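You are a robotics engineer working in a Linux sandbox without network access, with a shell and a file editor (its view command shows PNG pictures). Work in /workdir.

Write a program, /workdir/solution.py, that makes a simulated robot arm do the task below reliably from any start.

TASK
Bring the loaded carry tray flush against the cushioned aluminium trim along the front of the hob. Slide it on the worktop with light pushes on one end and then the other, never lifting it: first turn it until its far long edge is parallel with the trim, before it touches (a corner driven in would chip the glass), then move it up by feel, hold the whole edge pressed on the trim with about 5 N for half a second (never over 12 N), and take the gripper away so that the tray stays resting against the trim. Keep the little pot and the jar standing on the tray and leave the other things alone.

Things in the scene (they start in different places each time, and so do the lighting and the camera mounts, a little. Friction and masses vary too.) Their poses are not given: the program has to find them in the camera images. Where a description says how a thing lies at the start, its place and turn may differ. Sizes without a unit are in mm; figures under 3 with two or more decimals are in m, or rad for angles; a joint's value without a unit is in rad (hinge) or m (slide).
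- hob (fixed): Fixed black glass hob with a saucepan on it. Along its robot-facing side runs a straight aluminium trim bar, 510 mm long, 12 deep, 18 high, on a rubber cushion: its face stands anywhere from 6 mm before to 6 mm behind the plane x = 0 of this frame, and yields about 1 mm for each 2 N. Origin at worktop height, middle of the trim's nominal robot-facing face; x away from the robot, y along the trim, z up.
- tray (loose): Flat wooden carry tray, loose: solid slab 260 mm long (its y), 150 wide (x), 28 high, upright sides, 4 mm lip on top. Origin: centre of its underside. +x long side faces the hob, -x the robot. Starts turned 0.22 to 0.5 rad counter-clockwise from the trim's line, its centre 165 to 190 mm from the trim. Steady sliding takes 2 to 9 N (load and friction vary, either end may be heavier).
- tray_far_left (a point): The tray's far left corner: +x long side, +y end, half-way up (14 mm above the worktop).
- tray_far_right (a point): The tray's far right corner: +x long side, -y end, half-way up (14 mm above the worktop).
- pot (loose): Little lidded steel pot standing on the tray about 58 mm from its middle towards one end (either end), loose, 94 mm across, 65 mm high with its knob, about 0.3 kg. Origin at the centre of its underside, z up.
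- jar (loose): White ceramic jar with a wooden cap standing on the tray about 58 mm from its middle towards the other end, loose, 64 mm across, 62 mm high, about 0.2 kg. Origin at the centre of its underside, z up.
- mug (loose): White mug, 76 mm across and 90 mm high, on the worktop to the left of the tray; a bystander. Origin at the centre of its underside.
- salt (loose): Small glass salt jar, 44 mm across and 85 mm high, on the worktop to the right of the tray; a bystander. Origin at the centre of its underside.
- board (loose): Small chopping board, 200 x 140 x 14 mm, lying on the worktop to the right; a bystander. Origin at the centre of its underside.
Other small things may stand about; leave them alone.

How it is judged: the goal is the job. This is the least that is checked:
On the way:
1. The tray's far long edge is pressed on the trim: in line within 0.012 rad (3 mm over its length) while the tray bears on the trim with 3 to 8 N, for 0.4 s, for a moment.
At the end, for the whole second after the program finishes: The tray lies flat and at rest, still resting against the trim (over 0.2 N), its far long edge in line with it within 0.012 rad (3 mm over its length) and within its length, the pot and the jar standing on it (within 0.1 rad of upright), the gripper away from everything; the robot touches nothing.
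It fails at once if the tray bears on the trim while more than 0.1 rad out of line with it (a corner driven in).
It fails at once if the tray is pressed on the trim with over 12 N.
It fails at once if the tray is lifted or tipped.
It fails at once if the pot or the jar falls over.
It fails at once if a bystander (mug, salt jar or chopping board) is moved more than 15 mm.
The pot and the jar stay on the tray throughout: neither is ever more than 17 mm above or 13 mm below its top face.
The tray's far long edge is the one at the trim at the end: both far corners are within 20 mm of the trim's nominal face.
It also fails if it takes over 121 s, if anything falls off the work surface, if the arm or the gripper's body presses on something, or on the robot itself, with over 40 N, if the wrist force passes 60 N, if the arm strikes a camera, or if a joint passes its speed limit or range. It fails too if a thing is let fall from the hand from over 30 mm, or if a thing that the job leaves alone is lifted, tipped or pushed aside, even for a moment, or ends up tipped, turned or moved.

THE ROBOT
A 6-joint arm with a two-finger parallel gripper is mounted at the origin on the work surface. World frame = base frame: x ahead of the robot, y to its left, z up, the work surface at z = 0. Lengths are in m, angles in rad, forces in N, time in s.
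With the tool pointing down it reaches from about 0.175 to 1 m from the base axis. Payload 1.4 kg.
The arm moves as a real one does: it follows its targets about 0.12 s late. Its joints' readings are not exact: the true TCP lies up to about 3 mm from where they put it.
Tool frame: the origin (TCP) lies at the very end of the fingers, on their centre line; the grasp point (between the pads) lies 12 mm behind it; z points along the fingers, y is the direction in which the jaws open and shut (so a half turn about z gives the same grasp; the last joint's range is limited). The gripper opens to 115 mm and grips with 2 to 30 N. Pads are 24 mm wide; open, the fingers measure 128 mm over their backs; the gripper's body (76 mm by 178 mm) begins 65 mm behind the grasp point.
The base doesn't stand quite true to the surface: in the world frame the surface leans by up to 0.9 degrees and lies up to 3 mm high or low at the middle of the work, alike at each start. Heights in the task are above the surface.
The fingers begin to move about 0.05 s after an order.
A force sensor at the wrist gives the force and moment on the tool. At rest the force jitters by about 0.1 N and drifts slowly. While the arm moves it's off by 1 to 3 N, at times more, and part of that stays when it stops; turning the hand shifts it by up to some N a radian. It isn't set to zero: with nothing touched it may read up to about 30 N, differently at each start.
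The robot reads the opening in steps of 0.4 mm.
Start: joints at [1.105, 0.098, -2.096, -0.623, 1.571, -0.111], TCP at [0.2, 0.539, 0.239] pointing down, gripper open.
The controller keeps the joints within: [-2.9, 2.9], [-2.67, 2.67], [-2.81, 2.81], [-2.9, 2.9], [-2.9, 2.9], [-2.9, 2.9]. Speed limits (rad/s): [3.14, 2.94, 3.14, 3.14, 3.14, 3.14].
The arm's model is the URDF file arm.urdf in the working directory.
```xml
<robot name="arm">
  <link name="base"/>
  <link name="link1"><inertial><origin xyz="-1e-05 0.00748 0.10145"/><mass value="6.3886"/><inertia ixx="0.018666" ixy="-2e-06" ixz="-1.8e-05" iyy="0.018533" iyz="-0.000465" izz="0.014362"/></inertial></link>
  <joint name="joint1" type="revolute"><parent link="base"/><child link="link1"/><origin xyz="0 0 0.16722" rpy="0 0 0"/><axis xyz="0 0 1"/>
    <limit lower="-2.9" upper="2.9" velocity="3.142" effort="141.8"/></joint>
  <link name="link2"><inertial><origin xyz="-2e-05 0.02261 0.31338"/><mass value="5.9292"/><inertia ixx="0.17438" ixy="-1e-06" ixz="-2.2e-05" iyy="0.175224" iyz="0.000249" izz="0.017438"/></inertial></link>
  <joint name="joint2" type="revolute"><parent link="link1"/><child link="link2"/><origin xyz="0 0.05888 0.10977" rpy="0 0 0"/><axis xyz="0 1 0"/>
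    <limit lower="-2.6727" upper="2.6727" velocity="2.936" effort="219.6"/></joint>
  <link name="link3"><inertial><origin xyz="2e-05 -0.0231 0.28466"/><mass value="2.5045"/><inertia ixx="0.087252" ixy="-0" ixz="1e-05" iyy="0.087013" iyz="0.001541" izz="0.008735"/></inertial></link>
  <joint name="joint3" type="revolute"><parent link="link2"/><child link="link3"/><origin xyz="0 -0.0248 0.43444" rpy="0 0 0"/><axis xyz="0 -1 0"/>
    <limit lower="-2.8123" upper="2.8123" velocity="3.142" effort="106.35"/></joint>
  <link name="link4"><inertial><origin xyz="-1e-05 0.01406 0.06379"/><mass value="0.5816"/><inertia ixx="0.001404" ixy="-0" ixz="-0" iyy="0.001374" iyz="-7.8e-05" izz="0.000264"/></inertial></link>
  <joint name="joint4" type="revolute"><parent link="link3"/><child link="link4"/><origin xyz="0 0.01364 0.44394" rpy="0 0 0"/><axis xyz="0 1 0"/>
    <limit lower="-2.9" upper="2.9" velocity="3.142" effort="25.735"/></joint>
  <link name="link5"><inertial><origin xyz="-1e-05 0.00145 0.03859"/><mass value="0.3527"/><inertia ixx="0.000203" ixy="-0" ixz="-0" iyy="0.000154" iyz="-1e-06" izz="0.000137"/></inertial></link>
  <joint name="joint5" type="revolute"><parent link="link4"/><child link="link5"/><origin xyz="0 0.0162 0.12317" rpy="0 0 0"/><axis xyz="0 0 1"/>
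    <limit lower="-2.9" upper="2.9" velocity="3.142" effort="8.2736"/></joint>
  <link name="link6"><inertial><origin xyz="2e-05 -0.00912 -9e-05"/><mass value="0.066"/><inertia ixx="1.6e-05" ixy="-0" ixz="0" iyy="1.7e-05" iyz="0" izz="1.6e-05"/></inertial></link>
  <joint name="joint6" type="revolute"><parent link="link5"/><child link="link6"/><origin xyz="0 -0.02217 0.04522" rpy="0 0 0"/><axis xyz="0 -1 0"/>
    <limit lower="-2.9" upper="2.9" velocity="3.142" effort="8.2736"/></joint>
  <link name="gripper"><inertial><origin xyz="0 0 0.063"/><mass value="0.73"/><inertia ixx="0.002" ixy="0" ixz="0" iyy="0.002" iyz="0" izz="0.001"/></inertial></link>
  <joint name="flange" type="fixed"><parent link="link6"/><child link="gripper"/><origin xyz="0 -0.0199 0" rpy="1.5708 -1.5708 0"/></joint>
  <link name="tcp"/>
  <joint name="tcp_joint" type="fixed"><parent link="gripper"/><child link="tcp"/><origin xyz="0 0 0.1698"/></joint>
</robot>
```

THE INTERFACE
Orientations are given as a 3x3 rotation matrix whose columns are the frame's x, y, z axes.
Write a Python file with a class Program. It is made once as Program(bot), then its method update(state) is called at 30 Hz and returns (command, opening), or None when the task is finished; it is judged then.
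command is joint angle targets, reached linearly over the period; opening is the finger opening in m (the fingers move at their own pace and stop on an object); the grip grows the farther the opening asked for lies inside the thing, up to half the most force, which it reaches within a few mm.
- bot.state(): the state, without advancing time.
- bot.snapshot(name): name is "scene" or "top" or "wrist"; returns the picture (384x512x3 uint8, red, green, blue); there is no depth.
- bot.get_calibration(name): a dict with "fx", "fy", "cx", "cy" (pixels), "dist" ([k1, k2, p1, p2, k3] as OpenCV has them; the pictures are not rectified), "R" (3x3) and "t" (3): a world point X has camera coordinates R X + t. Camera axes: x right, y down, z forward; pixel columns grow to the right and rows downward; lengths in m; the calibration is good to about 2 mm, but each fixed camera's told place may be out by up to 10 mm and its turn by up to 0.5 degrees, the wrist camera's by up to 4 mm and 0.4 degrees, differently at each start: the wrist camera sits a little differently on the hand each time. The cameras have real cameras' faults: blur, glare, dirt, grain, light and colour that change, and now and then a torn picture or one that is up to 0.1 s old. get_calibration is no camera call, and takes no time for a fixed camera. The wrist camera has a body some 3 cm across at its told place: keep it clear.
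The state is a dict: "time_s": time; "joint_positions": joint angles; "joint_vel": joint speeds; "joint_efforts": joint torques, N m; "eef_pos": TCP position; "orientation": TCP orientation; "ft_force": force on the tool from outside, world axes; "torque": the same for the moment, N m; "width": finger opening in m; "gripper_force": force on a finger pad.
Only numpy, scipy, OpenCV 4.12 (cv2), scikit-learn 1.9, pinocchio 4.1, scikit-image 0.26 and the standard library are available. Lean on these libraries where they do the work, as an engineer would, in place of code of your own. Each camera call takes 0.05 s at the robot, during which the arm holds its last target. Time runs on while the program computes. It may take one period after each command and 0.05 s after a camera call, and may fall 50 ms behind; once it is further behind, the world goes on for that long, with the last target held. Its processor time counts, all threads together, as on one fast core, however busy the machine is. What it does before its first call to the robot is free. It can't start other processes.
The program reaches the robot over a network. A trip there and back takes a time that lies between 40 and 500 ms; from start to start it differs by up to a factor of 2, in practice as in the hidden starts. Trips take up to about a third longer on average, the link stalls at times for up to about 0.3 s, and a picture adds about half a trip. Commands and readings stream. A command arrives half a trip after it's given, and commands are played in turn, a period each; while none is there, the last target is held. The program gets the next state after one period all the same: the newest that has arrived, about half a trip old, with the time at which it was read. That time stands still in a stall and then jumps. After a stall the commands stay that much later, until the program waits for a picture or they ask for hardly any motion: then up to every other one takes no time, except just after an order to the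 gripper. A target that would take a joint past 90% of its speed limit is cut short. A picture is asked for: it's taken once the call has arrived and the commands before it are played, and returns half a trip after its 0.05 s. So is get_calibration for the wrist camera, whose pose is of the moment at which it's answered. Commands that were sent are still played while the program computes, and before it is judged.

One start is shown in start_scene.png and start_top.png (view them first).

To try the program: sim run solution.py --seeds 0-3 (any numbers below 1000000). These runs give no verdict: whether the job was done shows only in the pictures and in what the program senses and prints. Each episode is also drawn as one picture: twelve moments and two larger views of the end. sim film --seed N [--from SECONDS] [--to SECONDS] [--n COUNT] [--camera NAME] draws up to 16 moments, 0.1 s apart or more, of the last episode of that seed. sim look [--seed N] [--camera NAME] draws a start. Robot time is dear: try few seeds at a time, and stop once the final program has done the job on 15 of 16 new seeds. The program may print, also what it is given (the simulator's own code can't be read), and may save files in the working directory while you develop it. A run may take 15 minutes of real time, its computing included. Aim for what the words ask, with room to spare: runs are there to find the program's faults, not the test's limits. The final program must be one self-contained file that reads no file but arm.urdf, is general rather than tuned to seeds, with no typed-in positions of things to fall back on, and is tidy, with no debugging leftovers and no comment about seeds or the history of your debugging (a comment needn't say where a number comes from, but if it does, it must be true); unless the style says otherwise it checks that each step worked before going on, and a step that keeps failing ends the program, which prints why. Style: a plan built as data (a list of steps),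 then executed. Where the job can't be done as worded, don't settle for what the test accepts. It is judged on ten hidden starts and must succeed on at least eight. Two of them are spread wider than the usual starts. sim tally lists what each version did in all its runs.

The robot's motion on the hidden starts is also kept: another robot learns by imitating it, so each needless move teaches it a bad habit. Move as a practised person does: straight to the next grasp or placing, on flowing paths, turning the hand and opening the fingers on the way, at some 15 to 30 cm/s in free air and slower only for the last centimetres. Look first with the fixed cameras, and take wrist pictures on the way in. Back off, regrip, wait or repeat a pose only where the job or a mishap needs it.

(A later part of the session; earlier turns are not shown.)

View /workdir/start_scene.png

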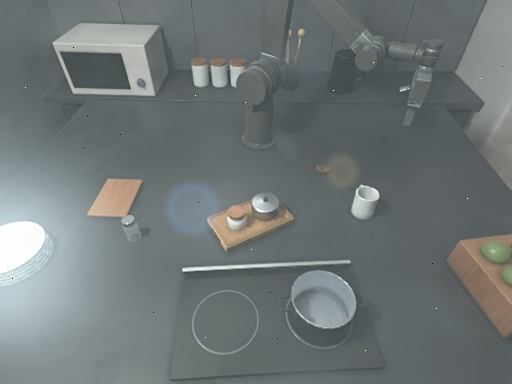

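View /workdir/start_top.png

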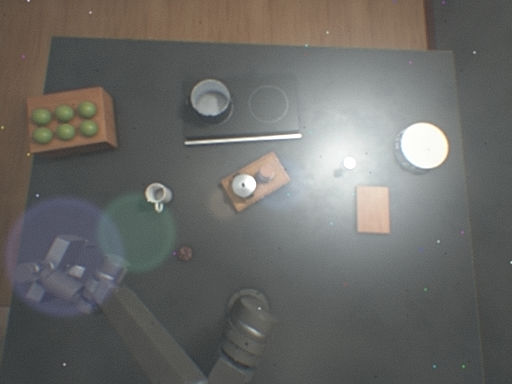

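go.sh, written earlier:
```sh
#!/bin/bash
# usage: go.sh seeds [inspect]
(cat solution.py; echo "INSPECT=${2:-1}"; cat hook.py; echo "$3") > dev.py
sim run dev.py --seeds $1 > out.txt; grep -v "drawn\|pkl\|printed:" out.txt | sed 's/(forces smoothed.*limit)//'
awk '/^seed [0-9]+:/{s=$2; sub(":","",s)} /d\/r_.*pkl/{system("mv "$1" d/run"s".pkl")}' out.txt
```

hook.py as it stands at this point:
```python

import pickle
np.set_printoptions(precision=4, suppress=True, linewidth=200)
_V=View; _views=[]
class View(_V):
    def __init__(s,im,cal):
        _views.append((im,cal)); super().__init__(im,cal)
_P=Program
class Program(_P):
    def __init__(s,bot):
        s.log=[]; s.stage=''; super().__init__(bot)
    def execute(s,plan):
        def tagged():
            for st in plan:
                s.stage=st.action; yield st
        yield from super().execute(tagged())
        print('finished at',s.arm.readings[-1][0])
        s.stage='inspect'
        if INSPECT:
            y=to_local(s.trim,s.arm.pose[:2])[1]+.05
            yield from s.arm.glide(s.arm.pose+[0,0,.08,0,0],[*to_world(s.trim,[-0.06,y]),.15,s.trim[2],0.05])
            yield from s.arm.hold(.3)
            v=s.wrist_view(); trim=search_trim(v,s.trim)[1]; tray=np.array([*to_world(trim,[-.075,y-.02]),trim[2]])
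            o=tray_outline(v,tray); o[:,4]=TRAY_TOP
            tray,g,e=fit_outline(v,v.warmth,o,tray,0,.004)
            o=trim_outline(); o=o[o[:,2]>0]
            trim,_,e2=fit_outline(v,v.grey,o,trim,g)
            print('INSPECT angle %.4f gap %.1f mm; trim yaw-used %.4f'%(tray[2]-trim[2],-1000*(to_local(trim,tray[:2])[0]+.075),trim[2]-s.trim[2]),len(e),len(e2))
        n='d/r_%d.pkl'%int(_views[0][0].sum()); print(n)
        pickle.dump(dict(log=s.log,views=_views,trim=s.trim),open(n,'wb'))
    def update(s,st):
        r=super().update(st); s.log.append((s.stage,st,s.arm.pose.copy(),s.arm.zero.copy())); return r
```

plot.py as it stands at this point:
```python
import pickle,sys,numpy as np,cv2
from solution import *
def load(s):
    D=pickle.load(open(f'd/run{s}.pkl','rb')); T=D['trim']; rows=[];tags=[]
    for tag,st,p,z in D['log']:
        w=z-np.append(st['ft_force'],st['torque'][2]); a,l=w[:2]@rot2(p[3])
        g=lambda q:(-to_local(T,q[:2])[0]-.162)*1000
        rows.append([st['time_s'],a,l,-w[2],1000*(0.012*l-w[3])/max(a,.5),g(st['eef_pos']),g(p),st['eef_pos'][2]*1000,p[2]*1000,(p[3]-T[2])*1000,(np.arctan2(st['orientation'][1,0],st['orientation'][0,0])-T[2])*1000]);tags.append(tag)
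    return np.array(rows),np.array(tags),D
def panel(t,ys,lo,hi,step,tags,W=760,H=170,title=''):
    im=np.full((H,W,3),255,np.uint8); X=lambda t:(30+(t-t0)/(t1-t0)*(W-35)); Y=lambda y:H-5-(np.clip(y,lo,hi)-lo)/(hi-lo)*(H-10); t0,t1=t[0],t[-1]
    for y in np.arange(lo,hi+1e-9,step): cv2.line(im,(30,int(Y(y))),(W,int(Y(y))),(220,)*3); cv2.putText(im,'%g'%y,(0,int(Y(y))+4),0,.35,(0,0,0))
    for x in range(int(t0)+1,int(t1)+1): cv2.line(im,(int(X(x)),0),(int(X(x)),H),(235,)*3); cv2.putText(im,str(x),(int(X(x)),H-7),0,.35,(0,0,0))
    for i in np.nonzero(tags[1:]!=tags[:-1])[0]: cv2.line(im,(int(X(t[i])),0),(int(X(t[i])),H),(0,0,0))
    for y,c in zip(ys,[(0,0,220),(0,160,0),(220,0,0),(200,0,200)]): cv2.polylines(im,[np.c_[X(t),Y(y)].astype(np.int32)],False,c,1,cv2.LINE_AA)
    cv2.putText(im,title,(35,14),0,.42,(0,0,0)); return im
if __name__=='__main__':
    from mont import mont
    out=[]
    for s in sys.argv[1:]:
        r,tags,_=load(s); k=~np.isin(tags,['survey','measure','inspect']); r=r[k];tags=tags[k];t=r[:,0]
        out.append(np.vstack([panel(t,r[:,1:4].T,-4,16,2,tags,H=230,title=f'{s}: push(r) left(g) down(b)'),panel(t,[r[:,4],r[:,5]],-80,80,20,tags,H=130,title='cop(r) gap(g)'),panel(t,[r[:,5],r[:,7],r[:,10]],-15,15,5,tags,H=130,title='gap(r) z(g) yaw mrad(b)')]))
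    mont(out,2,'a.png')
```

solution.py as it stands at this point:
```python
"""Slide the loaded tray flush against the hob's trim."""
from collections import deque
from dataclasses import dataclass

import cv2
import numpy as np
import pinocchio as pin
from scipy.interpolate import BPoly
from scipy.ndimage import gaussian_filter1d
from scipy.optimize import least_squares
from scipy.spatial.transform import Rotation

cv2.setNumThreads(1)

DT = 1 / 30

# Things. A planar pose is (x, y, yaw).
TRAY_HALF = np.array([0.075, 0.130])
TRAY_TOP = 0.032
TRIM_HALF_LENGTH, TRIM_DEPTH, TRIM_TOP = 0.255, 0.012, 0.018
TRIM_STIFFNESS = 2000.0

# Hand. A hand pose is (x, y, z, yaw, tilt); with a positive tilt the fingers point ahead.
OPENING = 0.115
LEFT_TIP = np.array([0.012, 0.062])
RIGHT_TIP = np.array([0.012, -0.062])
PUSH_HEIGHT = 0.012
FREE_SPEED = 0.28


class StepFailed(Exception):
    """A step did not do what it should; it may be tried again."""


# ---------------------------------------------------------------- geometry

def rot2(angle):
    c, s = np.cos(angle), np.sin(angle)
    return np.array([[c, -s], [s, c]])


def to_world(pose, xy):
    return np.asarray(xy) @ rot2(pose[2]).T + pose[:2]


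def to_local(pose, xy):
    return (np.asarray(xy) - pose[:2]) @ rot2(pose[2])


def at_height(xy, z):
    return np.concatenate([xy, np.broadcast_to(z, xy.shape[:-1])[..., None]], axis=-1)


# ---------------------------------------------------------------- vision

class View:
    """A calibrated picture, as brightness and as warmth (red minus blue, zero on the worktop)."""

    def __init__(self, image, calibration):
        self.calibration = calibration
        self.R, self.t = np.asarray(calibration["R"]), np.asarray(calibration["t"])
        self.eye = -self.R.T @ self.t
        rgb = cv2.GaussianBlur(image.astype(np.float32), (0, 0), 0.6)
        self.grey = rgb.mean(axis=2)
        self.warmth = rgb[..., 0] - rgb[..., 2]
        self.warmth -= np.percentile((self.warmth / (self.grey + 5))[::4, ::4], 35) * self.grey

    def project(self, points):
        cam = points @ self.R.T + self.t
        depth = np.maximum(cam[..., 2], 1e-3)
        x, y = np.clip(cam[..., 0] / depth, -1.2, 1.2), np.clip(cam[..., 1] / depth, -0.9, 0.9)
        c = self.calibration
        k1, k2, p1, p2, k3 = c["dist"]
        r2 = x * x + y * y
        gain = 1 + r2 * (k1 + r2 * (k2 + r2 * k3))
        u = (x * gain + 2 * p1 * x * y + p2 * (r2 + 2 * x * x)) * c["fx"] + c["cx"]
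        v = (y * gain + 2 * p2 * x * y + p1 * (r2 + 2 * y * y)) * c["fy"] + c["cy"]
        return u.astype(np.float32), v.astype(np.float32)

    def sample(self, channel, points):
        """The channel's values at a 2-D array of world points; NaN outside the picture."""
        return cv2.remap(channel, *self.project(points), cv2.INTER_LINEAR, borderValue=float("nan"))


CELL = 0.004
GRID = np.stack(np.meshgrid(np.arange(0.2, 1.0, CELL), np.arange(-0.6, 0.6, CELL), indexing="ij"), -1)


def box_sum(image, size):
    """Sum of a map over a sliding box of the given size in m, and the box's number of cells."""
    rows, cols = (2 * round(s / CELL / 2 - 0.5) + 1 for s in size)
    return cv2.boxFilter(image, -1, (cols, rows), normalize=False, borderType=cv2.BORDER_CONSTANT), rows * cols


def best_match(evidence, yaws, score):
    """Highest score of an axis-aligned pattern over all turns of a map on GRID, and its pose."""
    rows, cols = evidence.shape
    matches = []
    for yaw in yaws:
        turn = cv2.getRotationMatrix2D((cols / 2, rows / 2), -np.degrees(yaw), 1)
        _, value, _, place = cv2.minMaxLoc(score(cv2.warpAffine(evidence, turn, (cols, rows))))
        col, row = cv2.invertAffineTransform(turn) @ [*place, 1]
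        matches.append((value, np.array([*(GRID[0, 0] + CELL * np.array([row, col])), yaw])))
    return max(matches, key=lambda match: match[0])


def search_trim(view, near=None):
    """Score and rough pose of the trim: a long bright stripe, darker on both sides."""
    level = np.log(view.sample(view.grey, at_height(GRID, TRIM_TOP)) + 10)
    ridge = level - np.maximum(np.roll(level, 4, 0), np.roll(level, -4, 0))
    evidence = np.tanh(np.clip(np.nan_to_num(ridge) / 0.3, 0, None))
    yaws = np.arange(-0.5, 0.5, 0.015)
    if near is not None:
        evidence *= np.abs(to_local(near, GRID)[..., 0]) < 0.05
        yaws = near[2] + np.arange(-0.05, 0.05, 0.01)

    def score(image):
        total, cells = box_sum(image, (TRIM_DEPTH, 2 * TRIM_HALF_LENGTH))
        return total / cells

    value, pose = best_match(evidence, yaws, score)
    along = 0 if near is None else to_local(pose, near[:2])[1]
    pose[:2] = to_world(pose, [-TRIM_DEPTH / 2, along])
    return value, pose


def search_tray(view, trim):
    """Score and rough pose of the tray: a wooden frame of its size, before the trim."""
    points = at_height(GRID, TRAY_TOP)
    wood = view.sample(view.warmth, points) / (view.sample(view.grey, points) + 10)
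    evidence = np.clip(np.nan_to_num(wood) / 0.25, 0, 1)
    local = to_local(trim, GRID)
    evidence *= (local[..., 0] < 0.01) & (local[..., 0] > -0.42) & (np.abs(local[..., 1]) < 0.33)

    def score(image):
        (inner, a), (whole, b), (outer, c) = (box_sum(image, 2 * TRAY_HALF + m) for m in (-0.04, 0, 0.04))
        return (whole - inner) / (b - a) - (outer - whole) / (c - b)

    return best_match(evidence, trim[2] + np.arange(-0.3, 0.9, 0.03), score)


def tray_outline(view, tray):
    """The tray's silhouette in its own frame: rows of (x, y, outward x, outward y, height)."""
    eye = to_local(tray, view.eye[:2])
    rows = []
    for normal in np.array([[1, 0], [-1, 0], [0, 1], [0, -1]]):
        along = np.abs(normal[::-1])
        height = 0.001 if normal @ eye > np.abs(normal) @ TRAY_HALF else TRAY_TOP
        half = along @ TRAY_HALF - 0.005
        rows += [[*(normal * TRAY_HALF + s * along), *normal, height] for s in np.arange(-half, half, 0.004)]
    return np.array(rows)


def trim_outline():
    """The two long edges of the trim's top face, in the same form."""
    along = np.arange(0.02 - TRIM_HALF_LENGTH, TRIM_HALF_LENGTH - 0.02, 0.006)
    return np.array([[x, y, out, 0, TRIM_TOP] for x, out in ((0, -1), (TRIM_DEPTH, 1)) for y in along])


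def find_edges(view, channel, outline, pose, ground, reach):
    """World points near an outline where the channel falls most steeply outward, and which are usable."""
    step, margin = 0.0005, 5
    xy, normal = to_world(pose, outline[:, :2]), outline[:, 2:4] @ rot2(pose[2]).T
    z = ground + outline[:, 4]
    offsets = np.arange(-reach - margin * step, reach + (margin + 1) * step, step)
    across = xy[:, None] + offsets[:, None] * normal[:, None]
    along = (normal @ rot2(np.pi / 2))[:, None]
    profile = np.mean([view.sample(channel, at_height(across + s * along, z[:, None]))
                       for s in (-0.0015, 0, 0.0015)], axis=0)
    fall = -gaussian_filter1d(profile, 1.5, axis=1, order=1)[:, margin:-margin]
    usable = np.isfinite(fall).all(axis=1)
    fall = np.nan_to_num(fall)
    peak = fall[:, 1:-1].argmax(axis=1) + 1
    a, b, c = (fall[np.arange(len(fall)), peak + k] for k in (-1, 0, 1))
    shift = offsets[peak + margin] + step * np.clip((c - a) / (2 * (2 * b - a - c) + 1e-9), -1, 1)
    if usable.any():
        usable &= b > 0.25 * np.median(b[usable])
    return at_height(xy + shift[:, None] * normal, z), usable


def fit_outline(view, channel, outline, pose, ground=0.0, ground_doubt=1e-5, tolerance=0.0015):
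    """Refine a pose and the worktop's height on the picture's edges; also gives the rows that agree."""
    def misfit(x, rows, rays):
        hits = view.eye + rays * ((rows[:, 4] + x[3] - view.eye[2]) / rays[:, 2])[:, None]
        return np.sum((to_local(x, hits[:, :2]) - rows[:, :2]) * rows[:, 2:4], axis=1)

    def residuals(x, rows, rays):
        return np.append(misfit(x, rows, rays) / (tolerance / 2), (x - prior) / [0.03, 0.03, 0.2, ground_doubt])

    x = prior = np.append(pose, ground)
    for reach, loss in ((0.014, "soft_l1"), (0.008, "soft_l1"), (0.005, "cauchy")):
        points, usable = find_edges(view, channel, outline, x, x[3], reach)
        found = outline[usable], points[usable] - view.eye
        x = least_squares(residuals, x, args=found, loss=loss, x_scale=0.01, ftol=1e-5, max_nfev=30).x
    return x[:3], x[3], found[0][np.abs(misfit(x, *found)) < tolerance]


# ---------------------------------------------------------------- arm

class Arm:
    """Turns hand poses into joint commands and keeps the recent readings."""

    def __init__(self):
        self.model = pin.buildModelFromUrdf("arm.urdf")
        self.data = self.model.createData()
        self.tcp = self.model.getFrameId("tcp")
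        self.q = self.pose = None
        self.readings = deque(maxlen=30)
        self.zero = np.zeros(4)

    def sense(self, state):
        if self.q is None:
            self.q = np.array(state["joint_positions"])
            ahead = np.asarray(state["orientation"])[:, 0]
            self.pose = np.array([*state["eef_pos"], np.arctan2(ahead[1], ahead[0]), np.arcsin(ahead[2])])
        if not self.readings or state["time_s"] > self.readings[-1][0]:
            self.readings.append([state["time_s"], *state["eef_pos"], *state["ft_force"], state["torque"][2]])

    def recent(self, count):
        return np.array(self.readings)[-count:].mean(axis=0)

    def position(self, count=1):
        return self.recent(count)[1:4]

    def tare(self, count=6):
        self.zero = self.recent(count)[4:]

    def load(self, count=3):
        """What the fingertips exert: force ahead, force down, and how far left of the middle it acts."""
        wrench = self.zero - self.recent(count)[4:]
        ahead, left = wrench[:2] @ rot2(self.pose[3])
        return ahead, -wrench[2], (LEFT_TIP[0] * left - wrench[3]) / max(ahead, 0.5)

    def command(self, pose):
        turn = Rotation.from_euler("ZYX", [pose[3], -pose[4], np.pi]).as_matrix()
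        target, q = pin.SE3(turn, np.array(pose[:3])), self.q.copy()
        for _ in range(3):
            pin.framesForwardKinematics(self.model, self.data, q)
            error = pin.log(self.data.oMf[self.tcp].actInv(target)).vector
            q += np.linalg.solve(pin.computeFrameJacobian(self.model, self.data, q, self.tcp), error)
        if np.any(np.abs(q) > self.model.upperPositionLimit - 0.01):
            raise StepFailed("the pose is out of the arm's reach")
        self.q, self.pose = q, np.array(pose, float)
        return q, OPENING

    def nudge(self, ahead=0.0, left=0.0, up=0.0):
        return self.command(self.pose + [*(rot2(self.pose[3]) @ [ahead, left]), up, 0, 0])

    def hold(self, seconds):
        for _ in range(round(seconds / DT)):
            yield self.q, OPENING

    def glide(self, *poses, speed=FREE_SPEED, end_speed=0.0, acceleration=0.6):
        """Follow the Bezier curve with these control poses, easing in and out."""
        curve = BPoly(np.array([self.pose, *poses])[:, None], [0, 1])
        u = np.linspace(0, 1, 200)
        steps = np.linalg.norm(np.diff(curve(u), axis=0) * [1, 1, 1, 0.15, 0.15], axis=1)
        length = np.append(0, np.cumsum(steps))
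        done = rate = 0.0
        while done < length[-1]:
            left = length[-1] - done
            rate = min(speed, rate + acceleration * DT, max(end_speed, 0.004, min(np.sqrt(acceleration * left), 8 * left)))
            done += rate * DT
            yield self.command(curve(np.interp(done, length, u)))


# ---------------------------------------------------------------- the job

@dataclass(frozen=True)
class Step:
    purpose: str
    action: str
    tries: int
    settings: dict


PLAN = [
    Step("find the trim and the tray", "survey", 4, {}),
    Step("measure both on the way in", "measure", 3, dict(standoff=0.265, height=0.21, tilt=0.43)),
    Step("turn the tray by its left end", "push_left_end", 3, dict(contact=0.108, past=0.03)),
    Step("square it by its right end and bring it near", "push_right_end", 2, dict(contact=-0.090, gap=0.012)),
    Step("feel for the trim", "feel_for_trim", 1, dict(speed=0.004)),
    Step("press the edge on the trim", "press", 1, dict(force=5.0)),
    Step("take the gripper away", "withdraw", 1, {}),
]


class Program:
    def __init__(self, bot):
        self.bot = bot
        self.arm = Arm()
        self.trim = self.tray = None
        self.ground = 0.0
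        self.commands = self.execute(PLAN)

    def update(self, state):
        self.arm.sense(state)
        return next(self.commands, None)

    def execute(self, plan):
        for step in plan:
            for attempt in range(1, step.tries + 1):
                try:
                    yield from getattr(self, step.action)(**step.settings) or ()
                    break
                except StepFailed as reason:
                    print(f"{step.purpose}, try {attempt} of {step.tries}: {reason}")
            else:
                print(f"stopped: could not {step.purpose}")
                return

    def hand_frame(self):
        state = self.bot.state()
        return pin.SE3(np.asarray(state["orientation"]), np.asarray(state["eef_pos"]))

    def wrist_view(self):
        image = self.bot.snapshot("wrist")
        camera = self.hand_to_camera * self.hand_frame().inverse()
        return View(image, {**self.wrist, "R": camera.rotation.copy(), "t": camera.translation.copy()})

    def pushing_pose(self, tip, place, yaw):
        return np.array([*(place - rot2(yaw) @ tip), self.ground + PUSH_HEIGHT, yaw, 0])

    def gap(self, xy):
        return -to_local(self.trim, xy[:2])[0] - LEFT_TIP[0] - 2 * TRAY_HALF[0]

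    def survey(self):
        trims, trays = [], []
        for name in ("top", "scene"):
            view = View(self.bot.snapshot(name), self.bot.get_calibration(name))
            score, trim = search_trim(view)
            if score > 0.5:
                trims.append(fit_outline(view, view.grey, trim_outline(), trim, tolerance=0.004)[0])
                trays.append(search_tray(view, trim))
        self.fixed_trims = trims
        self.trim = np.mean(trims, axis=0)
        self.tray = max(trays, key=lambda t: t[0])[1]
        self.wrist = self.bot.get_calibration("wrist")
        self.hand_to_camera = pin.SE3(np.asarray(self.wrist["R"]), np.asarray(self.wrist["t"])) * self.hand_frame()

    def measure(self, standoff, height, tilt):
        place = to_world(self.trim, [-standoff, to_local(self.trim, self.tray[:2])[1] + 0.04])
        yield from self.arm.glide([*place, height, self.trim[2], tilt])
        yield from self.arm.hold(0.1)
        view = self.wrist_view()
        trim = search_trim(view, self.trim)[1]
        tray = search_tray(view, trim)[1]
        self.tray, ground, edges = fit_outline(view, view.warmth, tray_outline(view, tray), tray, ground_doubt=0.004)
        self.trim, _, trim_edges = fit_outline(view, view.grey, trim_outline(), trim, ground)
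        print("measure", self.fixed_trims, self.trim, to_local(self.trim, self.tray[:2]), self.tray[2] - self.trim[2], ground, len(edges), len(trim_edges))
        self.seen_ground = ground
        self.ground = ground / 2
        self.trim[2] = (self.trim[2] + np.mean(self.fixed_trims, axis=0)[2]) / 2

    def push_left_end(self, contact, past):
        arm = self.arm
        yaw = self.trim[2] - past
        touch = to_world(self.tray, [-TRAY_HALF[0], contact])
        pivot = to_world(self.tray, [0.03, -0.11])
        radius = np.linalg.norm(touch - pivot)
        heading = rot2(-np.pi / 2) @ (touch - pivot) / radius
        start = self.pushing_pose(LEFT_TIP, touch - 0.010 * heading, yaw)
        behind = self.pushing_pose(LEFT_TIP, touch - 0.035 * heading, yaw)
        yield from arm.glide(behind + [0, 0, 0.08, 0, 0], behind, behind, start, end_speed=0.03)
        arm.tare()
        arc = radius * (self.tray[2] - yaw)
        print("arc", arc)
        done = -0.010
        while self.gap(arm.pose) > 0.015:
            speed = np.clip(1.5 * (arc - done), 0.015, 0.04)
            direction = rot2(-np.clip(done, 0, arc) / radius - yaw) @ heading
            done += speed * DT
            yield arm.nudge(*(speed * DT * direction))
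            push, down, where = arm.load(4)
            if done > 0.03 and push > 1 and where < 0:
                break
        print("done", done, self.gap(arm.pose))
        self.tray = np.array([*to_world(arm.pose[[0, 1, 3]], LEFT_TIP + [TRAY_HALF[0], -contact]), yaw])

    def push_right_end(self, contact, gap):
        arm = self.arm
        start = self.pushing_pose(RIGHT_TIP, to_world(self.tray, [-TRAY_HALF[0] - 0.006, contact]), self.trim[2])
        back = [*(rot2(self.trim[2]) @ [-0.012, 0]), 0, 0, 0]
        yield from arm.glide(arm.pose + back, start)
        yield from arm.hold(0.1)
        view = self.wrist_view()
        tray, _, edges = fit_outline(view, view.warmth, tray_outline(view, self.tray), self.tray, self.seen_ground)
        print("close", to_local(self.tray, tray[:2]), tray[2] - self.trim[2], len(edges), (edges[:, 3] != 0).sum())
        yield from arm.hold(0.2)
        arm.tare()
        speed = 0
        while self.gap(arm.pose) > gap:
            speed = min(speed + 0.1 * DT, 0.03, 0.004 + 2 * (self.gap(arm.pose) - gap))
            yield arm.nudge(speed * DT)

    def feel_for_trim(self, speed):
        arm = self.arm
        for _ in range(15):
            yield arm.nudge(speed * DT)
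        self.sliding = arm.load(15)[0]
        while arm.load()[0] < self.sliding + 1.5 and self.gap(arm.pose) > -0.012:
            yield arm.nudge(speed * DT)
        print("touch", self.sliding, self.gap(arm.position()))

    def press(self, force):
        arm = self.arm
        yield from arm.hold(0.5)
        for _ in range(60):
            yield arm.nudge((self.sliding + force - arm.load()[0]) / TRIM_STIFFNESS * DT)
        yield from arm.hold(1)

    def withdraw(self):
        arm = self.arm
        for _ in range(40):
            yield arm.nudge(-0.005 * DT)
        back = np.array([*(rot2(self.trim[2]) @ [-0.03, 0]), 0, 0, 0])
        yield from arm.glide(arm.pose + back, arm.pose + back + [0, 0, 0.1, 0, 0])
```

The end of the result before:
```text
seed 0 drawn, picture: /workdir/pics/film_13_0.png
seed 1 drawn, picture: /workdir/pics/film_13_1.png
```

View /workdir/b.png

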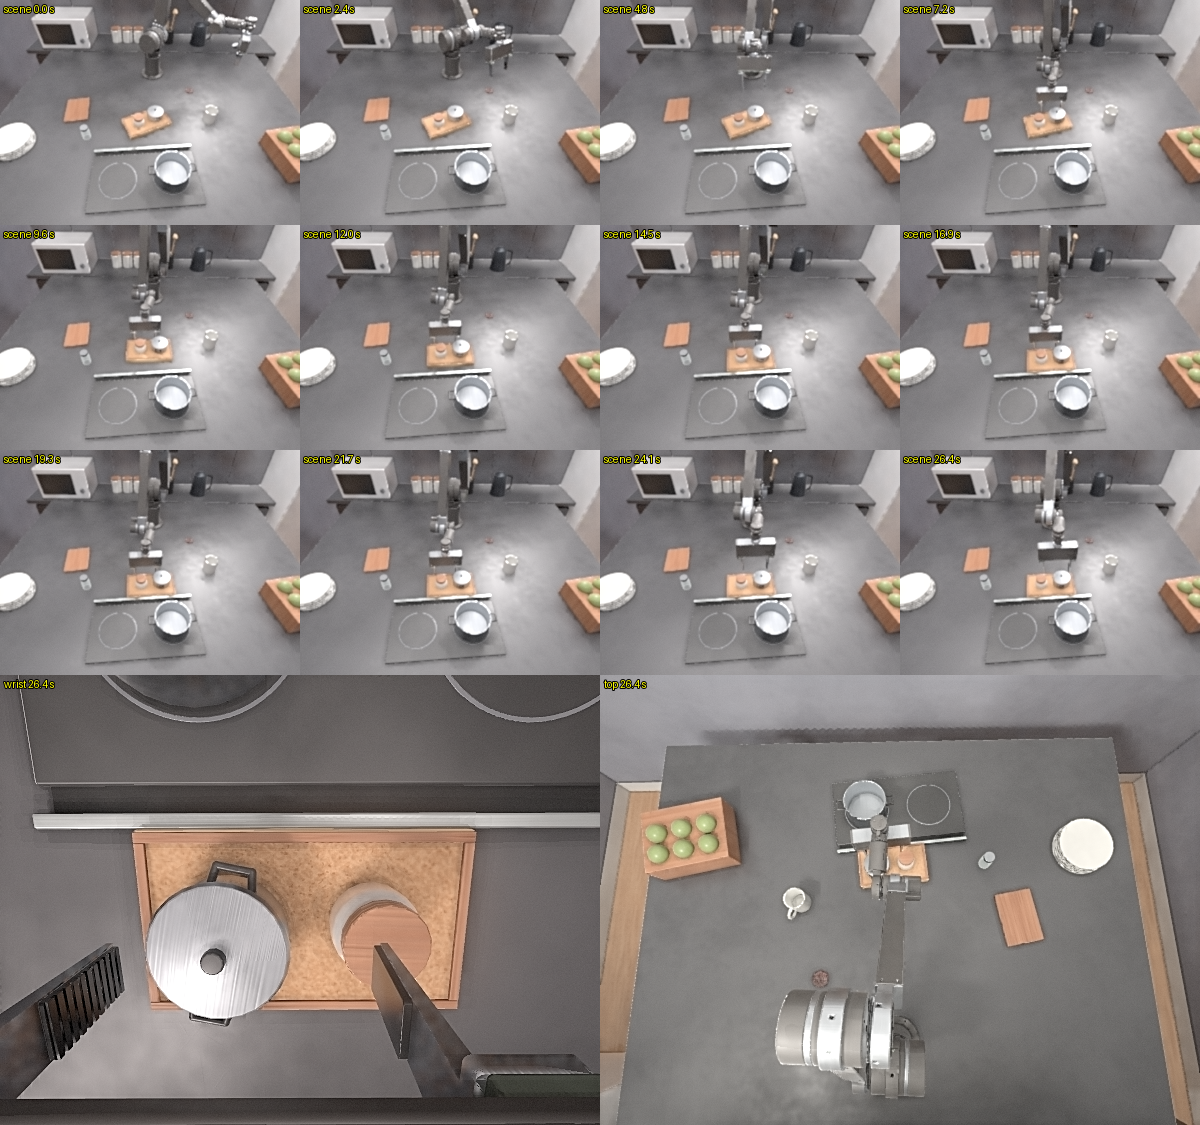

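```bash
cd /workdir; cat > t2.py <<'E'
import pickle
from solution import *
np.set_printoptions(precision=4,suppress=True,linewidth=200)
for s in (0,1):
    D=pickle.load(open(f'd/run{s}.pkl','rb')); a=Arm(); a.sense(D['log'][0][1]); R=[]
    for tag,st,p,z in D['log']:
        q,_=a.command(p); R.append((tag,q,st,z))
    pr=[r for r in R if r[0]=='press'][-20:]
    fr=[r for r in R if r[0]=='push_right_end']; i=np.argmax(np.diff([r[2]['time_s'] for r in fr])); fr=fr[i+1:i+7]
    m=lambda L,k:np.mean([r[2][k] for r in L],0)
    dq=pr[-1][1]-m(pr,'joint_positions'); tau=m(pr,'joint_efforts')-m(fr,'joint_efforts')
    F=m(fr,'ft_force')-m(pr,'ft_force'); M=m(fr,'torque')-m(pr,'torque')
    J=pin.computeFrameJacobian(a.model,a.data,pr[-1][1],a.tcp,pin.LOCAL_WORLD_ALIGNED)
    print(F,M,'\ndq',dq*1000,'\ntau',tau,J[:3].T@F,'\nK',tau/dq)
    C=J@np.diag(np.abs(dq/tau))@J.T; print(C[:3,:3]*1000,C[5,5])
    print('min q3',min(r[1][2] for r in R))
E
python3 t2.py
```

```text
[ 14.4615  -0.1247 -11.5523] [-0.3011 -2.3617 -0.3511] 
dq [-0.6701  1.5094  2.7512 -1.7267 -1.2929  1.4433] 
tau [-1.4292  5.5009  7.5533 -0.2173 -0.3658  0.3661] [-1.2233  2.8705  5.1468 -1.1168 -0.1093  0.    ] 
K [2132.9002 3644.4045 2745.4505  125.868   282.9071  253.6426]
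[[ 0.5203 -0.0119  0.4016]
 [-0.0119  0.316   0.0109]
 [ 0.4016  0.0109  0.3586]] 0.004411400148764549
min q3 -2.5662898667473697
[ 15.1258   1.0693 -12.2839] [ 0.0417 -2.4674 -0.1461] 
dq [ 1.3055  0.7484  3.2563 -1.8614  1.6912  1.1045] 
tau [ 4.742  -0.917   6.7837 -0.6952  0.5402  0.4305] [ 1.0897  2.9252  5.349  -1.0501  0.772   0.    ] 
K [ 3632.3726 -1225.325   2083.2751   373.4822   319.4404   389.7822]
[[ 0.3619 -0.0334  0.3084]
 [-0.0334  0.2335 -0.0536]
 [ 0.3084 -0.0536  0.3782]] 0.0028408375105945607
min q3 -2.690386538866711
```

```bash
cd /workdir; cat > edit.py <<'E'
s=open('solution.py').read()
head=s[:s.index('# ---------------------------------------------------------------- arm')]
head=head.replace('''"""Slide the loaded tray flush against the hob's trim."""''','''"""Slide the loaded tray flush against the hob's trim.

The open hand pushes on the tray's near side, and either finger serves as a stop for the other.
The left finger turns the tray by its left end, the right finger squares it by its right end,
and both move it up until the force rises above the sliding friction. See PLAN for the steps.
"""''')
a=head.index('# Things.'); b=head.index('class StepFailed')
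head=head[:a]+'''# Things. A planar pose is (x, y, yaw); the trim's lies in the middle of its robot-facing face.
TRAY_HALF = np.array([0.075, 0.130])
TRAY_TOP = 0.032
TRAY_FRICTION = 0.45        # a rough value, only used for small corrections
TRIM_HALF_LENGTH, TRIM_DEPTH, TRIM_TOP = 0.255, 0.012, 0.018
TRIM_GIVE = 0.0005          # m/N

# Hand. A hand pose is (x, y, z, yaw, tilt); with a positive tilt the fingers point ahead.
OPENING = 0.115
LEFT_TIP = np.array([0.012, 0.062])     # the pushing edges of the open fingers, from the TCP
RIGHT_TIP = np.array([0.012, -0.062])
PUSH_HEIGHT = 0.013
ARM_GIVE = 0.00025          # m/N by which the fingers give way to a push
ARM_DIP = 0.00018           # m/N by which they sink under a push
INNER_REACH = 0.345         # nearer to the base the hand leans, to keep the elbow in range
FREE_SPEED = 0.28
TOUCH_FORCE = 1.0
MOST_PUSH = 18.0


'''+head[b:]
body='''# ---------------------------------------------------------------- arm

class Arm:
    """Turns hand poses into joint commands and keeps the recent readings."""

    def __init__(self):
        self.model = pin.buildModelFromUrdf("arm.urdf")
        self.data = self.model.createData()
        self.tcp = self.model.getFrameId("tcp")
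        self.q = self.pose = None           # as last commanded
        self.readings = deque(maxlen=30)    # time, position, force, moment about z
        self.zero = np.zeros(4)
        self.stale = 0                      # periods without a new reading

    def sense(self, state):
        if self.q is None:
            self.q = np.array(state["joint_positions"])
            ahead = np.asarray(state["orientation"])[:, 0]
            self.pose = np.array([*state["eef_pos"], np.arctan2(ahead[1], ahead[0]), np.arcsin(ahead[2])])
        self.stale += 1
        if not self.readings or state["time_s"] > self.time:
            self.readings.append([state["time_s"], *state["eef_pos"], *state["ft_force"], state["torque"][2]])
            self.stale = 0

    @property
    def time(self):
        return self.readings[-1][0]

    @property
    def place(self):
        return np.array(self.readings[-1][1:3])

    @property
    def speed(self):
        change = np.subtract(self.readings[-1], self.readings[-4])
        return np.linalg.norm(change[1:3]) / change[0]

    def wrench(self, count):
        return np.array(self.readings)[-count:, 4:].mean(axis=0)

    def tare(self):
        self.zero = self.wrench(8)

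    def load(self, count=4):
        """What the fingertips exert: force ahead, force down, and clockwise moment about their middle."""
        wrench = self.zero - self.wrench(count)
        push, left = wrench[:2] @ rot2(self.pose[3])
        return np.array([push, -wrench[2], LEFT_TIP[0] * left - wrench[3]])

    def command(self, pose):
        lean = 5 * max(0.0, INNER_REACH - np.hypot(*pose[:2]))
        turn = Rotation.from_euler("ZYX", [pose[3], lean - pose[4], np.pi]).as_matrix()
        target, q = pin.SE3(turn, np.array(pose[:3])), self.q.copy()
        for _ in range(3):
            pin.framesForwardKinematics(self.model, self.data, q)
            error = pin.log(self.data.oMf[self.tcp].actInv(target)).vector
            q += np.linalg.solve(pin.computeFrameJacobian(self.model, self.data, q, self.tcp), error)
        if np.any(np.abs(q) > self.model.upperPositionLimit - 0.01):
            raise StepFailed("the pose is out of the arm's reach")
        self.q, self.pose = q, np.array(pose, float)
        return q, OPENING

    def shifted(self, ahead=0.0, left=0.0, up=0.0, yaw=0.0, tilt=0.0):
        return self.pose + [*(rot2(self.pose[3]) @ [ahead, left]), up, yaw, tilt]

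    def hold(self, seconds):
        for _ in range(round(seconds / DT)):
            yield self.q, OPENING

    def push(self, ahead, left=0.0, up=0.0, yaw=0.0):
        """One period of pushing at these speeds, yielding in height so as not to drag the tray up or down."""
        while self.stale > 3:
            yield self.q, OPENING
        push, down, _ = self.load()
        if push > MOST_PUSH:
            raise StepFailed(f"something blocks the push ({push:.0f} N)")
        if push > TOUCH_FORCE:
            up += 1.5 * ARM_DIP * (down - 0.5)
        yield self.command(self.shifted(*(DT * np.array([ahead, left, up, yaw]))))

    def glide(self, *poses, end_speed=0.0, acceleration=0.5):
        """Follow the Bezier curve with these control poses, slowing for bends and for the end."""
        curve = BPoly(np.array([self.pose, *poses])[:, None], [0, 1])
        u = (1 - np.cos(np.linspace(0, np.pi, 150))) / 2
        chords = np.diff(curve(u), axis=0) * [1, 1, 1, 0.15, 0.15]
        steps = np.linalg.norm(chords, axis=1) + 1e-12
        bend = np.linalg.norm(np.diff(chords / steps[:, None], axis=0), axis=1) / steps[1:] + 1e-9
        limit = np.array([0, *np.minimum(FREE_SPEED ** 2, acceleration / 2 / bend), end_speed ** 2])
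        length = np.append(0, np.cumsum(steps))
        speed = np.sqrt(np.min(limit + 2 * acceleration * np.abs(length - length[:, None]), axis=1))
        times = np.append(0, np.cumsum(2 * steps / (speed[1:] + speed[:-1])))
        for t in np.linspace(0, times[-1], int(times[-1] / DT) + 2)[1:]:
            yield self.command(curve(np.interp(t, times, u)))


class TrimGauge:
    """Tells the load on the trim from the tray's sliding friction, which it learns on the way."""

    def __init__(self):
        self.trace = deque(maxlen=150)  # gap and fingertip load while the tray slides freely
        self.sliding = None
        self.force = self.moment = 0.0

    def restart(self):
        self.trace.clear()
        self.force = self.moment = 0.0

    def update(self, gap, load):
        if load[0] > TOUCH_FORCE and self.force < TOUCH_FORCE:
            self.trace.append([gap, *load])
            trace = np.array(self.trace)
            behind = trace[:, 0] - gap
            window = (behind > 0.001) & (behind < 0.005)
            if behind[0] > 0.003 and window.any():
                self.sliding = np.median(trace[window, 1:], axis=0)
        if self.sliding is not None and gap < 0.02:
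            push, down, moment = load - self.sliding
            self.force = push - TRAY_FRICTION * down
            self.moment = moment - push * self.sliding[2] / self.sliding[0]


# ---------------------------------------------------------------- the job

@dataclass(frozen=True)
class Step:
    action: str         # the method of Program that does it
    purpose: str
    retry_from: str     # the step to go back to when it fails
    settings: dict


TRIES = 3
PLAN = [
    Step("survey", "find the trim and the tray with the fixed cameras", "survey", {}),
    Step("measure", "measure the trim and the tray on the way in", "measure",
         dict(standoff=0.265, height=0.21, tilt=0.43)),
    Step("push_left_end", "turn the tray by its left end", "measure",
         dict(contact=0.104, past=0.04, speed=0.05)),
    Step("push_right_end", "make the tray parallel by its right end", "measure",
         dict(contact=-0.092, speed=0.025)),
    Step("move_up", "move the tray up until the trim is felt", "measure",
         dict(speed=0.045, creep=0.004, creep_gap=0.006)),
    Step("press", "hold the whole edge pressed on the trim", "measure",
         dict(force=5.0, seconds=0.6)),
    Step("withdraw", "take the gripper away", "withdraw", {}),
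    Step("inspect", "see the tray resting flush on the trim", "push_right_end",
         dict(most_skew=0.008, most_gap=0.003)),
]


class Program:
    def __init__(self, bot):
        self.bot = bot
        self.arm = Arm()
        self.gauge = TrimGauge()
        self.trim = self.tray = None
        self.trim_yaws = []             # as the fixed cameras see it
        self.ground = 0.0               # the worktop's height, as the wrist camera sees it
        self.lens = self.mount = None   # of the wrist camera
        self.commands = self.execute(PLAN)

    def update(self, state):
        self.arm.sense(state)
        return next(self.commands, None)

    def execute(self, plan):
        actions = [step.action for step in plan]
        failures = Counter()
        index = 0
        while index < len(plan):
            step = plan[index]
            try:
                yield from getattr(self, step.action)(**step.settings) or ()
                index += 1
            except StepFailed as reason:
                failures[step.action] += 1
                print(f"Could not {step.purpose}: {reason}.")
                if self.arm.pose[2] < TRAY_TOP:
                    yield from self.withdraw()
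                if failures[step.action] == TRIES:
                    print(f"Giving up after {TRIES} tries.")
                    return
                index = actions.index(step.retry_from)
        print("Done.")

    # ------------------------------------------------------------ helpers

    def hand_frame(self):
        state = self.bot.state()
        return pin.SE3(np.asarray(state["orientation"]), np.asarray(state["eef_pos"]))

    def wrist_view(self):
        image = self.bot.snapshot("wrist")
        camera = self.mount * self.hand_frame().inverse()
        return View(image, {**self.lens, "R": camera.rotation.copy(), "t": camera.translation.copy()})

    def pushing_pose(self, tip, place, yaw):
        """The hand pose that puts a fingertip at a place. The seen ground height is only half trusted."""
        return np.array([*(place - rot2(yaw) @ tip), self.ground / 2 + PUSH_HEIGHT, yaw, 0])

    def gap(self, hand):
        """Room between the trim and a tray that lies against the fingers of a hand at this place."""
        return -to_local(self.trim, hand[:2])[0] - LEFT_TIP[0] - 2 * TRAY_HALF[0]

    # ------------------------------------------------------------ steps

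    def survey(self):
        sightings = []
        for name in ("top", "scene"):
            view = View(self.bot.snapshot(name), self.bot.get_calibration(name))
            trim_score, trim = search_trim(view)
            tray_score, tray = search_tray(view, trim)
            if trim_score > 0.4 and tray_score > 0.15:
                trim = fit_outline(view, view.grey, trim_outline(), trim, tolerance=0.004)[0]
                sightings.append((trim_score + tray_score, trim, tray))
        if not sightings:
            raise StepFailed("neither camera shows them")
        _, self.trim, self.tray = max(sightings, key=lambda sighting: sighting[0])
        self.trim_yaws = [trim[2] for _, trim, _ in sightings]
        self.lens = self.bot.get_calibration("wrist")
        self.mount = pin.SE3(np.asarray(self.lens["R"]), np.asarray(self.lens["t"])) * self.hand_frame()

    def measure(self, standoff, height, tilt):
        place = to_world(self.trim, [-standoff, to_local(self.trim, self.tray[:2])[1] + 0.04])
        yield from self.arm.glide([*place, height, self.trim[2], tilt])
        yield from self.arm.hold(0.2)
        self.trim, self.tray, self.ground = locate_both(self.wrist_view(), self.trim, trim_outline())
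        seen = self.trim[2]
        self.trim[2] = np.mean([seen, seen, *(yaw for yaw in self.trim_yaws if abs(yaw - seen) < 0.025)])

    def push_left_end(self, contact, past, speed):
        """Swing the left end on with the left finger until the right one, just past parallel, takes the load."""
        arm = self.arm
        if self.tray[2] < self.trim[2] + 0.02:
            return
        yaw = self.trim[2] - past
        touch = to_world(self.tray, [-TRAY_HALF[0], contact])
        spoke = touch - to_world(self.tray, [0.015, -contact])     # the tray pivots near its other end
        radius = np.linalg.norm(spoke)
        heading = rot2(-np.pi / 2) @ spoke / radius
        arc = radius * (self.tray[2] - yaw)
        done = -0.015
        start = self.pushing_pose(LEFT_TIP, touch + done * heading, yaw)
        behind = self.pushing_pose(LEFT_TIP, touch - 0.035 * heading, yaw)
        yield from arm.glide(behind + [0, 0, 0.08, 0, 0], behind + [0, 0, 0.01, 0, 0], behind, start,
                             end_speed=speed)
        while True:
            if (arm.place - start[:2]) @ heading < 0.005 or done < 0:
                arm.tare()
            pace = np.clip(2 * (arc - done), 0.018, speed)
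            done += pace * DT
            yield from arm.push(*(pace * rot2(-np.clip(done, 0, arc) / radius - yaw) @ heading))
            push, _, moment = arm.load()
            if done > arc / 2 and push > TOUCH_FORCE and moment < 0:
                break
            if done > 1.3 * arc + 0.03 or self.gap(arm.pose) < 0.008:
                raise StepFailed("the tray did not come round to the right finger")
        self.tray = np.array([*to_world(arm.pose[[0, 1, 3]], LEFT_TIP + [TRAY_HALF[0], -contact]), yaw])

    def push_right_end(self, contact, speed):
        """Bring the right end on with the right finger until the left one, in line with the trim, bears too."""
        arm = self.arm
        start, behind = (
            self.pushing_pose(RIGHT_TIP, to_world(self.tray, [-TRAY_HALF[0] - room, contact]), self.trim[2])
            for room in (0.010, 0.022))
        if arm.pose[2] < TRAY_TOP:
            way = [arm.shifted(ahead=-0.02)]
        else:
            way = [behind + [0, 0, 0.1, 0, 0], behind + [0, 0, 0.01, 0, 0]]
        at_trim = self.gap(start) < 0.025
        yield from arm.glide(*way, behind, start, end_speed=0 if at_trim else speed)
        self.gauge.restart()
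        if at_trim:
            yield from arm.hold(0.6)
            arm.tare()
            if abs(self.tray[2] - self.trim[2]) > 0.06:
                raise StepFailed("there is no room left to turn it")
            return
        while self.gap(arm.pose) > 0.004:
            if self.gap(arm.place) > self.gap(start) - 0.003:
                arm.tare()
            yield from arm.push(min(speed, self.gap(arm.pose)))
            push, _, moment = arm.load()
            if push > TOUCH_FORCE and moment > -0.02 * push:
                return
        raise StepFailed("the tray did not come round to the left finger")

    def move_up(self, speed, creep, creep_gap):
        arm, gauge = self.arm, self.gauge
        while gauge.force < TOUCH_FORCE:
            if self.gap(arm.place) < -0.015:
                raise StepFailed("the trim is not where it was seen")
            yield from arm.push(np.clip(creep + 1.5 * (self.gap(arm.pose) - creep_gap), creep, speed))
            gauge.update(self.gap(arm.place), arm.load())

    def press(self, force, seconds):
        """Build up the force, swivelling the tray about its far edge until the load is in the middle; hold."""
        arm, gauge = self.arm, self.gauge
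        began = arm.time
        while arm.speed > 0.002 and arm.time < began + 1:   # commands are still on their way
            yield from arm.push(0)
        good_since = arm.time
        while arm.time < good_since + seconds:
            gauge.update(self.gap(arm.place), arm.load())
            lack = force - gauge.force
            if gauge.force > 2 * force or arm.time > began + 12:
                raise StepFailed(f"the force would not settle ({gauge.force:.1f} N)")
            lopsided = abs(gauge.moment) > 0.04 * force and arm.time < began + 6
            if abs(lack) > 0.8 or lopsided:
                good_since = arm.time
            swivel = 0.012 * gauge.moment
            yield from arm.push((TRIM_GIVE + ARM_GIVE) * lack, left=-0.2 * swivel, up=ARM_DIP * lack, yaw=swivel)
        print(f"Pressed with {gauge.force:.1f} N on top of {gauge.sliding[0]:.1f} N of friction.")

    def withdraw(self):
        """Ease off so that the cushion does not throw the tray back, then rise clear of it."""
        arm = self.arm
        periods = 20
        dip = ARM_DIP * np.clip(arm.load()[0], 0, MOST_PUSH)
        for _ in range(periods):
            yield arm.command(arm.shifted(ahead=-0.0045 / periods, up=-dip / periods))
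        yield from arm.glide(arm.shifted(ahead=-0.02), arm.shifted(ahead=-0.02, up=0.04),
                             arm.shifted(ahead=-0.015, up=0.17, tilt=0.33))

    def inspect(self, most_skew, most_gap):
        yield from self.arm.hold(0.2)
        rear_edge = trim_outline()[trim_outline()[:, 2] > 0]    # the tray hides the front one
        trim, self.tray, _ = locate_both(self.wrist_view(), self.trim, rear_edge)
        skew, gap = self.tray[2] - trim[2], -to_local(trim, self.tray[:2])[0] - TRAY_HALF[0]
        print(f"The tray is seen {skew:.4f} rad out of line and {1000 * gap:.1f} mm from the trim.")
        if abs(skew) > most_skew or gap > most_gap:
            self.trim[2] = self.arm.pose[3] - skew
            raise StepFailed("it is not flush")
'''
head=head.replace('import deque','import Counter, deque')
head+='''def locate_both(view, rough_trim, trim_edges):
    """The trim's pose, the tray's pose and the worktop's height in a wrist picture."""
    trim = search_trim(view, rough_trim)[1]
    tray = search_tray(view, rough_trim)[1]
    outline = tray_outline(view, tray)
    tray, ground, agreed = fit_outline(view, view.warmth, outline, tray, ground_doubt=0.004)
    if len(agreed) < 0.45 * len(outline) or np.count_nonzero(agreed[:, 3]) < 20:
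        raise StepFailed("the tray's outline is unclear")
    trim, _, agreed = fit_outline(view, view.grey, trim_edges, trim, ground)
    if len(agreed) < 0.35 * len(trim_edges):
        raise StepFailed("the trim's outline is unclear")
    return trim, tray, ground


'''
open('solution.py','w').write(head+body)
E
python3 edit.py
cat > hook.py <<'E'

import pickle
np.set_printoptions(precision=4, suppress=True, linewidth=200)
YAWERR=0; RETOUCH=0
_V=View; _views=[]
class View(_V):
    def __init__(s,im,cal):
        _views.append((im,cal)); super().__init__(im,cal)
_P=Program
class Program(_P):
    def __init__(s,bot):
        s.log=[]; s.stage=''; s.g=[]; s.err=YAWERR
        def wrap(n,f):
            def g(**k):
                s.stage=n
                yield from f(**k) or ()
                if n=='measure':
                    print('start',s.trim,to_local(s.trim,s.tray[:2]),'%.3f'%(s.tray[2]-s.trim[2]),'fixed',np.array(s.trim_yaws)-s.trim[2],'z %.4f'%s.ground)
                    s.trim[2]+=s.err; s.err=0; s.t0=s.trim.copy()
                if n=='press': s.pp=s.arm.pose.copy(); s.pg=s.gap(s.arm.place)
            return g
        for st in PLAN: setattr(s,st.action,wrap(st.action,getattr(s,st.action)))
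        super().__init__(bot)
    def execute(s,plan):
        yield from super().execute(plan)
        a=s.arm
        if INSPECT:
            y=to_local(s.trim,s.tray[:2])[1]+.02
            yield from a.glide([*to_world(s.trim,[-0.09,y]),.15,s.trim[2],0.05])
            yield from a.hold(.3)
            o=trim_outline(); trim,tray,_=locate_both(s.wrist_view(),s.trim,o[o[:,2]>0])
            print('OVERHEAD angle %.4f gap %.1f mm'%(tray[2]-trim[2],-1000*(to_local(trim,tray[:2])[0]+.075)))
        if RETOUCH:
            s.stage='retouch'; b=np.array([*(rot2(s.pp[3])@[-1,0]),0,0,0]); p=s.pp-[0,0,.002,0,0]
            yield from a.glide(p+.04*b+[0,0,.15,0,0],p+.03*b,p+.007*b); yield from a.hold(1); a.tare()
            while a.load()[0]<.8: yield from a.push(.0015)
            print('RETOUCH tray came back by %.2f mm'%(1000*(s.gap(a.place)-s.pg)))
        n='d/r_%d.pkl'%int(_views[0][0].sum()); print(n)
        pickle.dump(dict(log=s.log,views=_views,trim=getattr(s,'t0',s.trim),g=s.g),open(n,'wb'))
    def update(s,st):
        r=super().update(st); s.log.append((s.stage,st,s.arm.pose.copy(),s.arm.zero.copy())); s.g.append((s.gauge.force,s.gauge.moment)); return r
E
sed -i "s/r,tags,_=load(s); k=/r,tags,D=load(s); r=np.c_[r,D['g']]; k=/; s/panel(t,r\[:,1:4\].T/panel(t,r[:,[1,2,3,11]].T/; s/\[r\[:,4\],r\[:,5\]\]/[r[:,4],r[:,5],r[:,12]*100]/; s/down(b)/down(b) trim(m)/; s/cop(r) gap(g)/cop(r) gap(g) M*100(b)/" plot.py
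./go.sh 6-7 1 "RETOUCH=1"; ./go.sh 2 1 "YAWERR=0.015"; ./go.sh 3 1 "YAWERR=-0.015";  python3 plot.py 6 7 2 3
```

View /workdir/a.png

```text
seed 6: stopped at 46.58 s: the program stopped with an error, or used up its computing time (46.58 s, 0.36 s of it while the program computed)
  peaks : {'wrist_N': 27.96, 'joint_speed': 0.32}
    Traceback (most recent call last):
      File "/workdir/dev.py", line 597, in update
        r=super().update(st); s.log.append((s.stage,st,s.arm.pose.copy(),s.arm.zero.copy())); s.g.append((s.gauge.force,s.gauge.moment)); return r
      File "/workdir/dev.py", line 386, in update
        return next(self.commands, None)
      File "/workdir/dev.py", line 590, in execute
        s.stage='retouch'; b=np.array([*(rot2(s.pp[3])@[-1,0]),0,0,0]); p=s.pp-[0,0,.002,0,0]
                                              ^^^^
    AttributeError: 'Program' object has no attribute 'pp'
    start [ 0.6783  0.0425 -0.0212] [-0.1844  0.0191] 0.415 fixed [-0.0031  0.0031] z 0.0002
    Could not hold the whole edge pressed on the trim: the force would not settle (6.3 N).
    start [ 0.6812  0.0424 -0.0213] [-0.0715  0.0335] 0.003 fixed [-0.003   0.0032] z -0.0012
    Could not hold the whole edge pressed on the trim: something blocks the push (18 N).
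    start [ 0.681   0.0424 -0.0214] [-0.0706  0.0333] 0.001 fixed [-0.003   0.0032] z -0.0011
    Could not hold the whole edge pressed on the trim: something blocks the push (18 N).
    Giving up after 3 tries.
    OVERHEAD angle 0.0032 gap 0.9 mm
seed 7: ran (27.79 s, 0.33 s of it while the program computed)
  peaks : {'wrist_N': 14.6, 'joint_speed': 0.36}
    start [ 0.6649  0.032  -0.0508] [-0.1695 -0.0489] 0.447 fixed [ 0.0026 -0.0076] z -0.0004
    Pressed with 4.8 N on top of 3.1 N of friction.
    The tray is seen -0.0025 rad out of line and 2.1 mm from the trim.
    Done.
    OVERHEAD angle 0.0015 gap 0.0 mm
    RETOUCH tray came back by 0.44 mm
2 run
seed 2: ran (28.53 s, 0.34 s of it while the program computed)
  peaks : {'wrist_N': 16.57, 'joint_speed': 0.28}
    start [ 0.702  -0.0202 -0.0797] [-0.1769 -0.0315] 0.296 fixed [-0.0028  0.0056] z -0.0044
    Pressed with 4.2 N on top of 6.8 N of friction.
    The tray is seen -0.0009 rad out of line and 1.9 mm from the trim.
    Done.
    OVERHEAD angle -0.0013 gap 0.2 mm
1 run
seed 3: ran (32.61 s, 0.37 s of it while the program computed)
  peaks : {'wrist_N': 23.02, 'joint_speed': 0.3}
    start [0.6951 0.0104 0.0191] [-0.178   0.0161] 0.429 fixed [ 0.003  -0.0018] z -0.0000
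    Pressed with 4.9 N on top of 6.2 N of friction.
    The tray is seen -0.0024 rad out of line and 3.3 mm from the trim.
    Could not see the tray resting flush on the trim: it is not flush.
    Pressed with 4.9 N on top of 6.2 N of friction.
    The tray is seen 0.0063 rad out of line and 2.6 mm from the trim.
    Done.
    OVERHEAD angle 0.0026 gap -0.2 mm
1 run
Traceback (most recent call last):
  File "/workdir/plot.py", line 21, in <module>
    r,tags,D=load(s); r=np.c_[r,D['g']]; k=~np.isin(tags,['survey','measure','inspect']); r=r[k];tags=tags[k];t=r[:,0]
             ~~~~^^^
  File "/workdir/plot.py", line 4, in load
    D=pickle.load(open(f'd/run{s}.pkl','rb')); T=D['trim']; rows=[];tags=[]
                  ~~~~^^^^^^^^^^^^^^^^^^^^^^
FileNotFoundError: [Errno 2] No such file or directory: 'd/run6.pkl'
```

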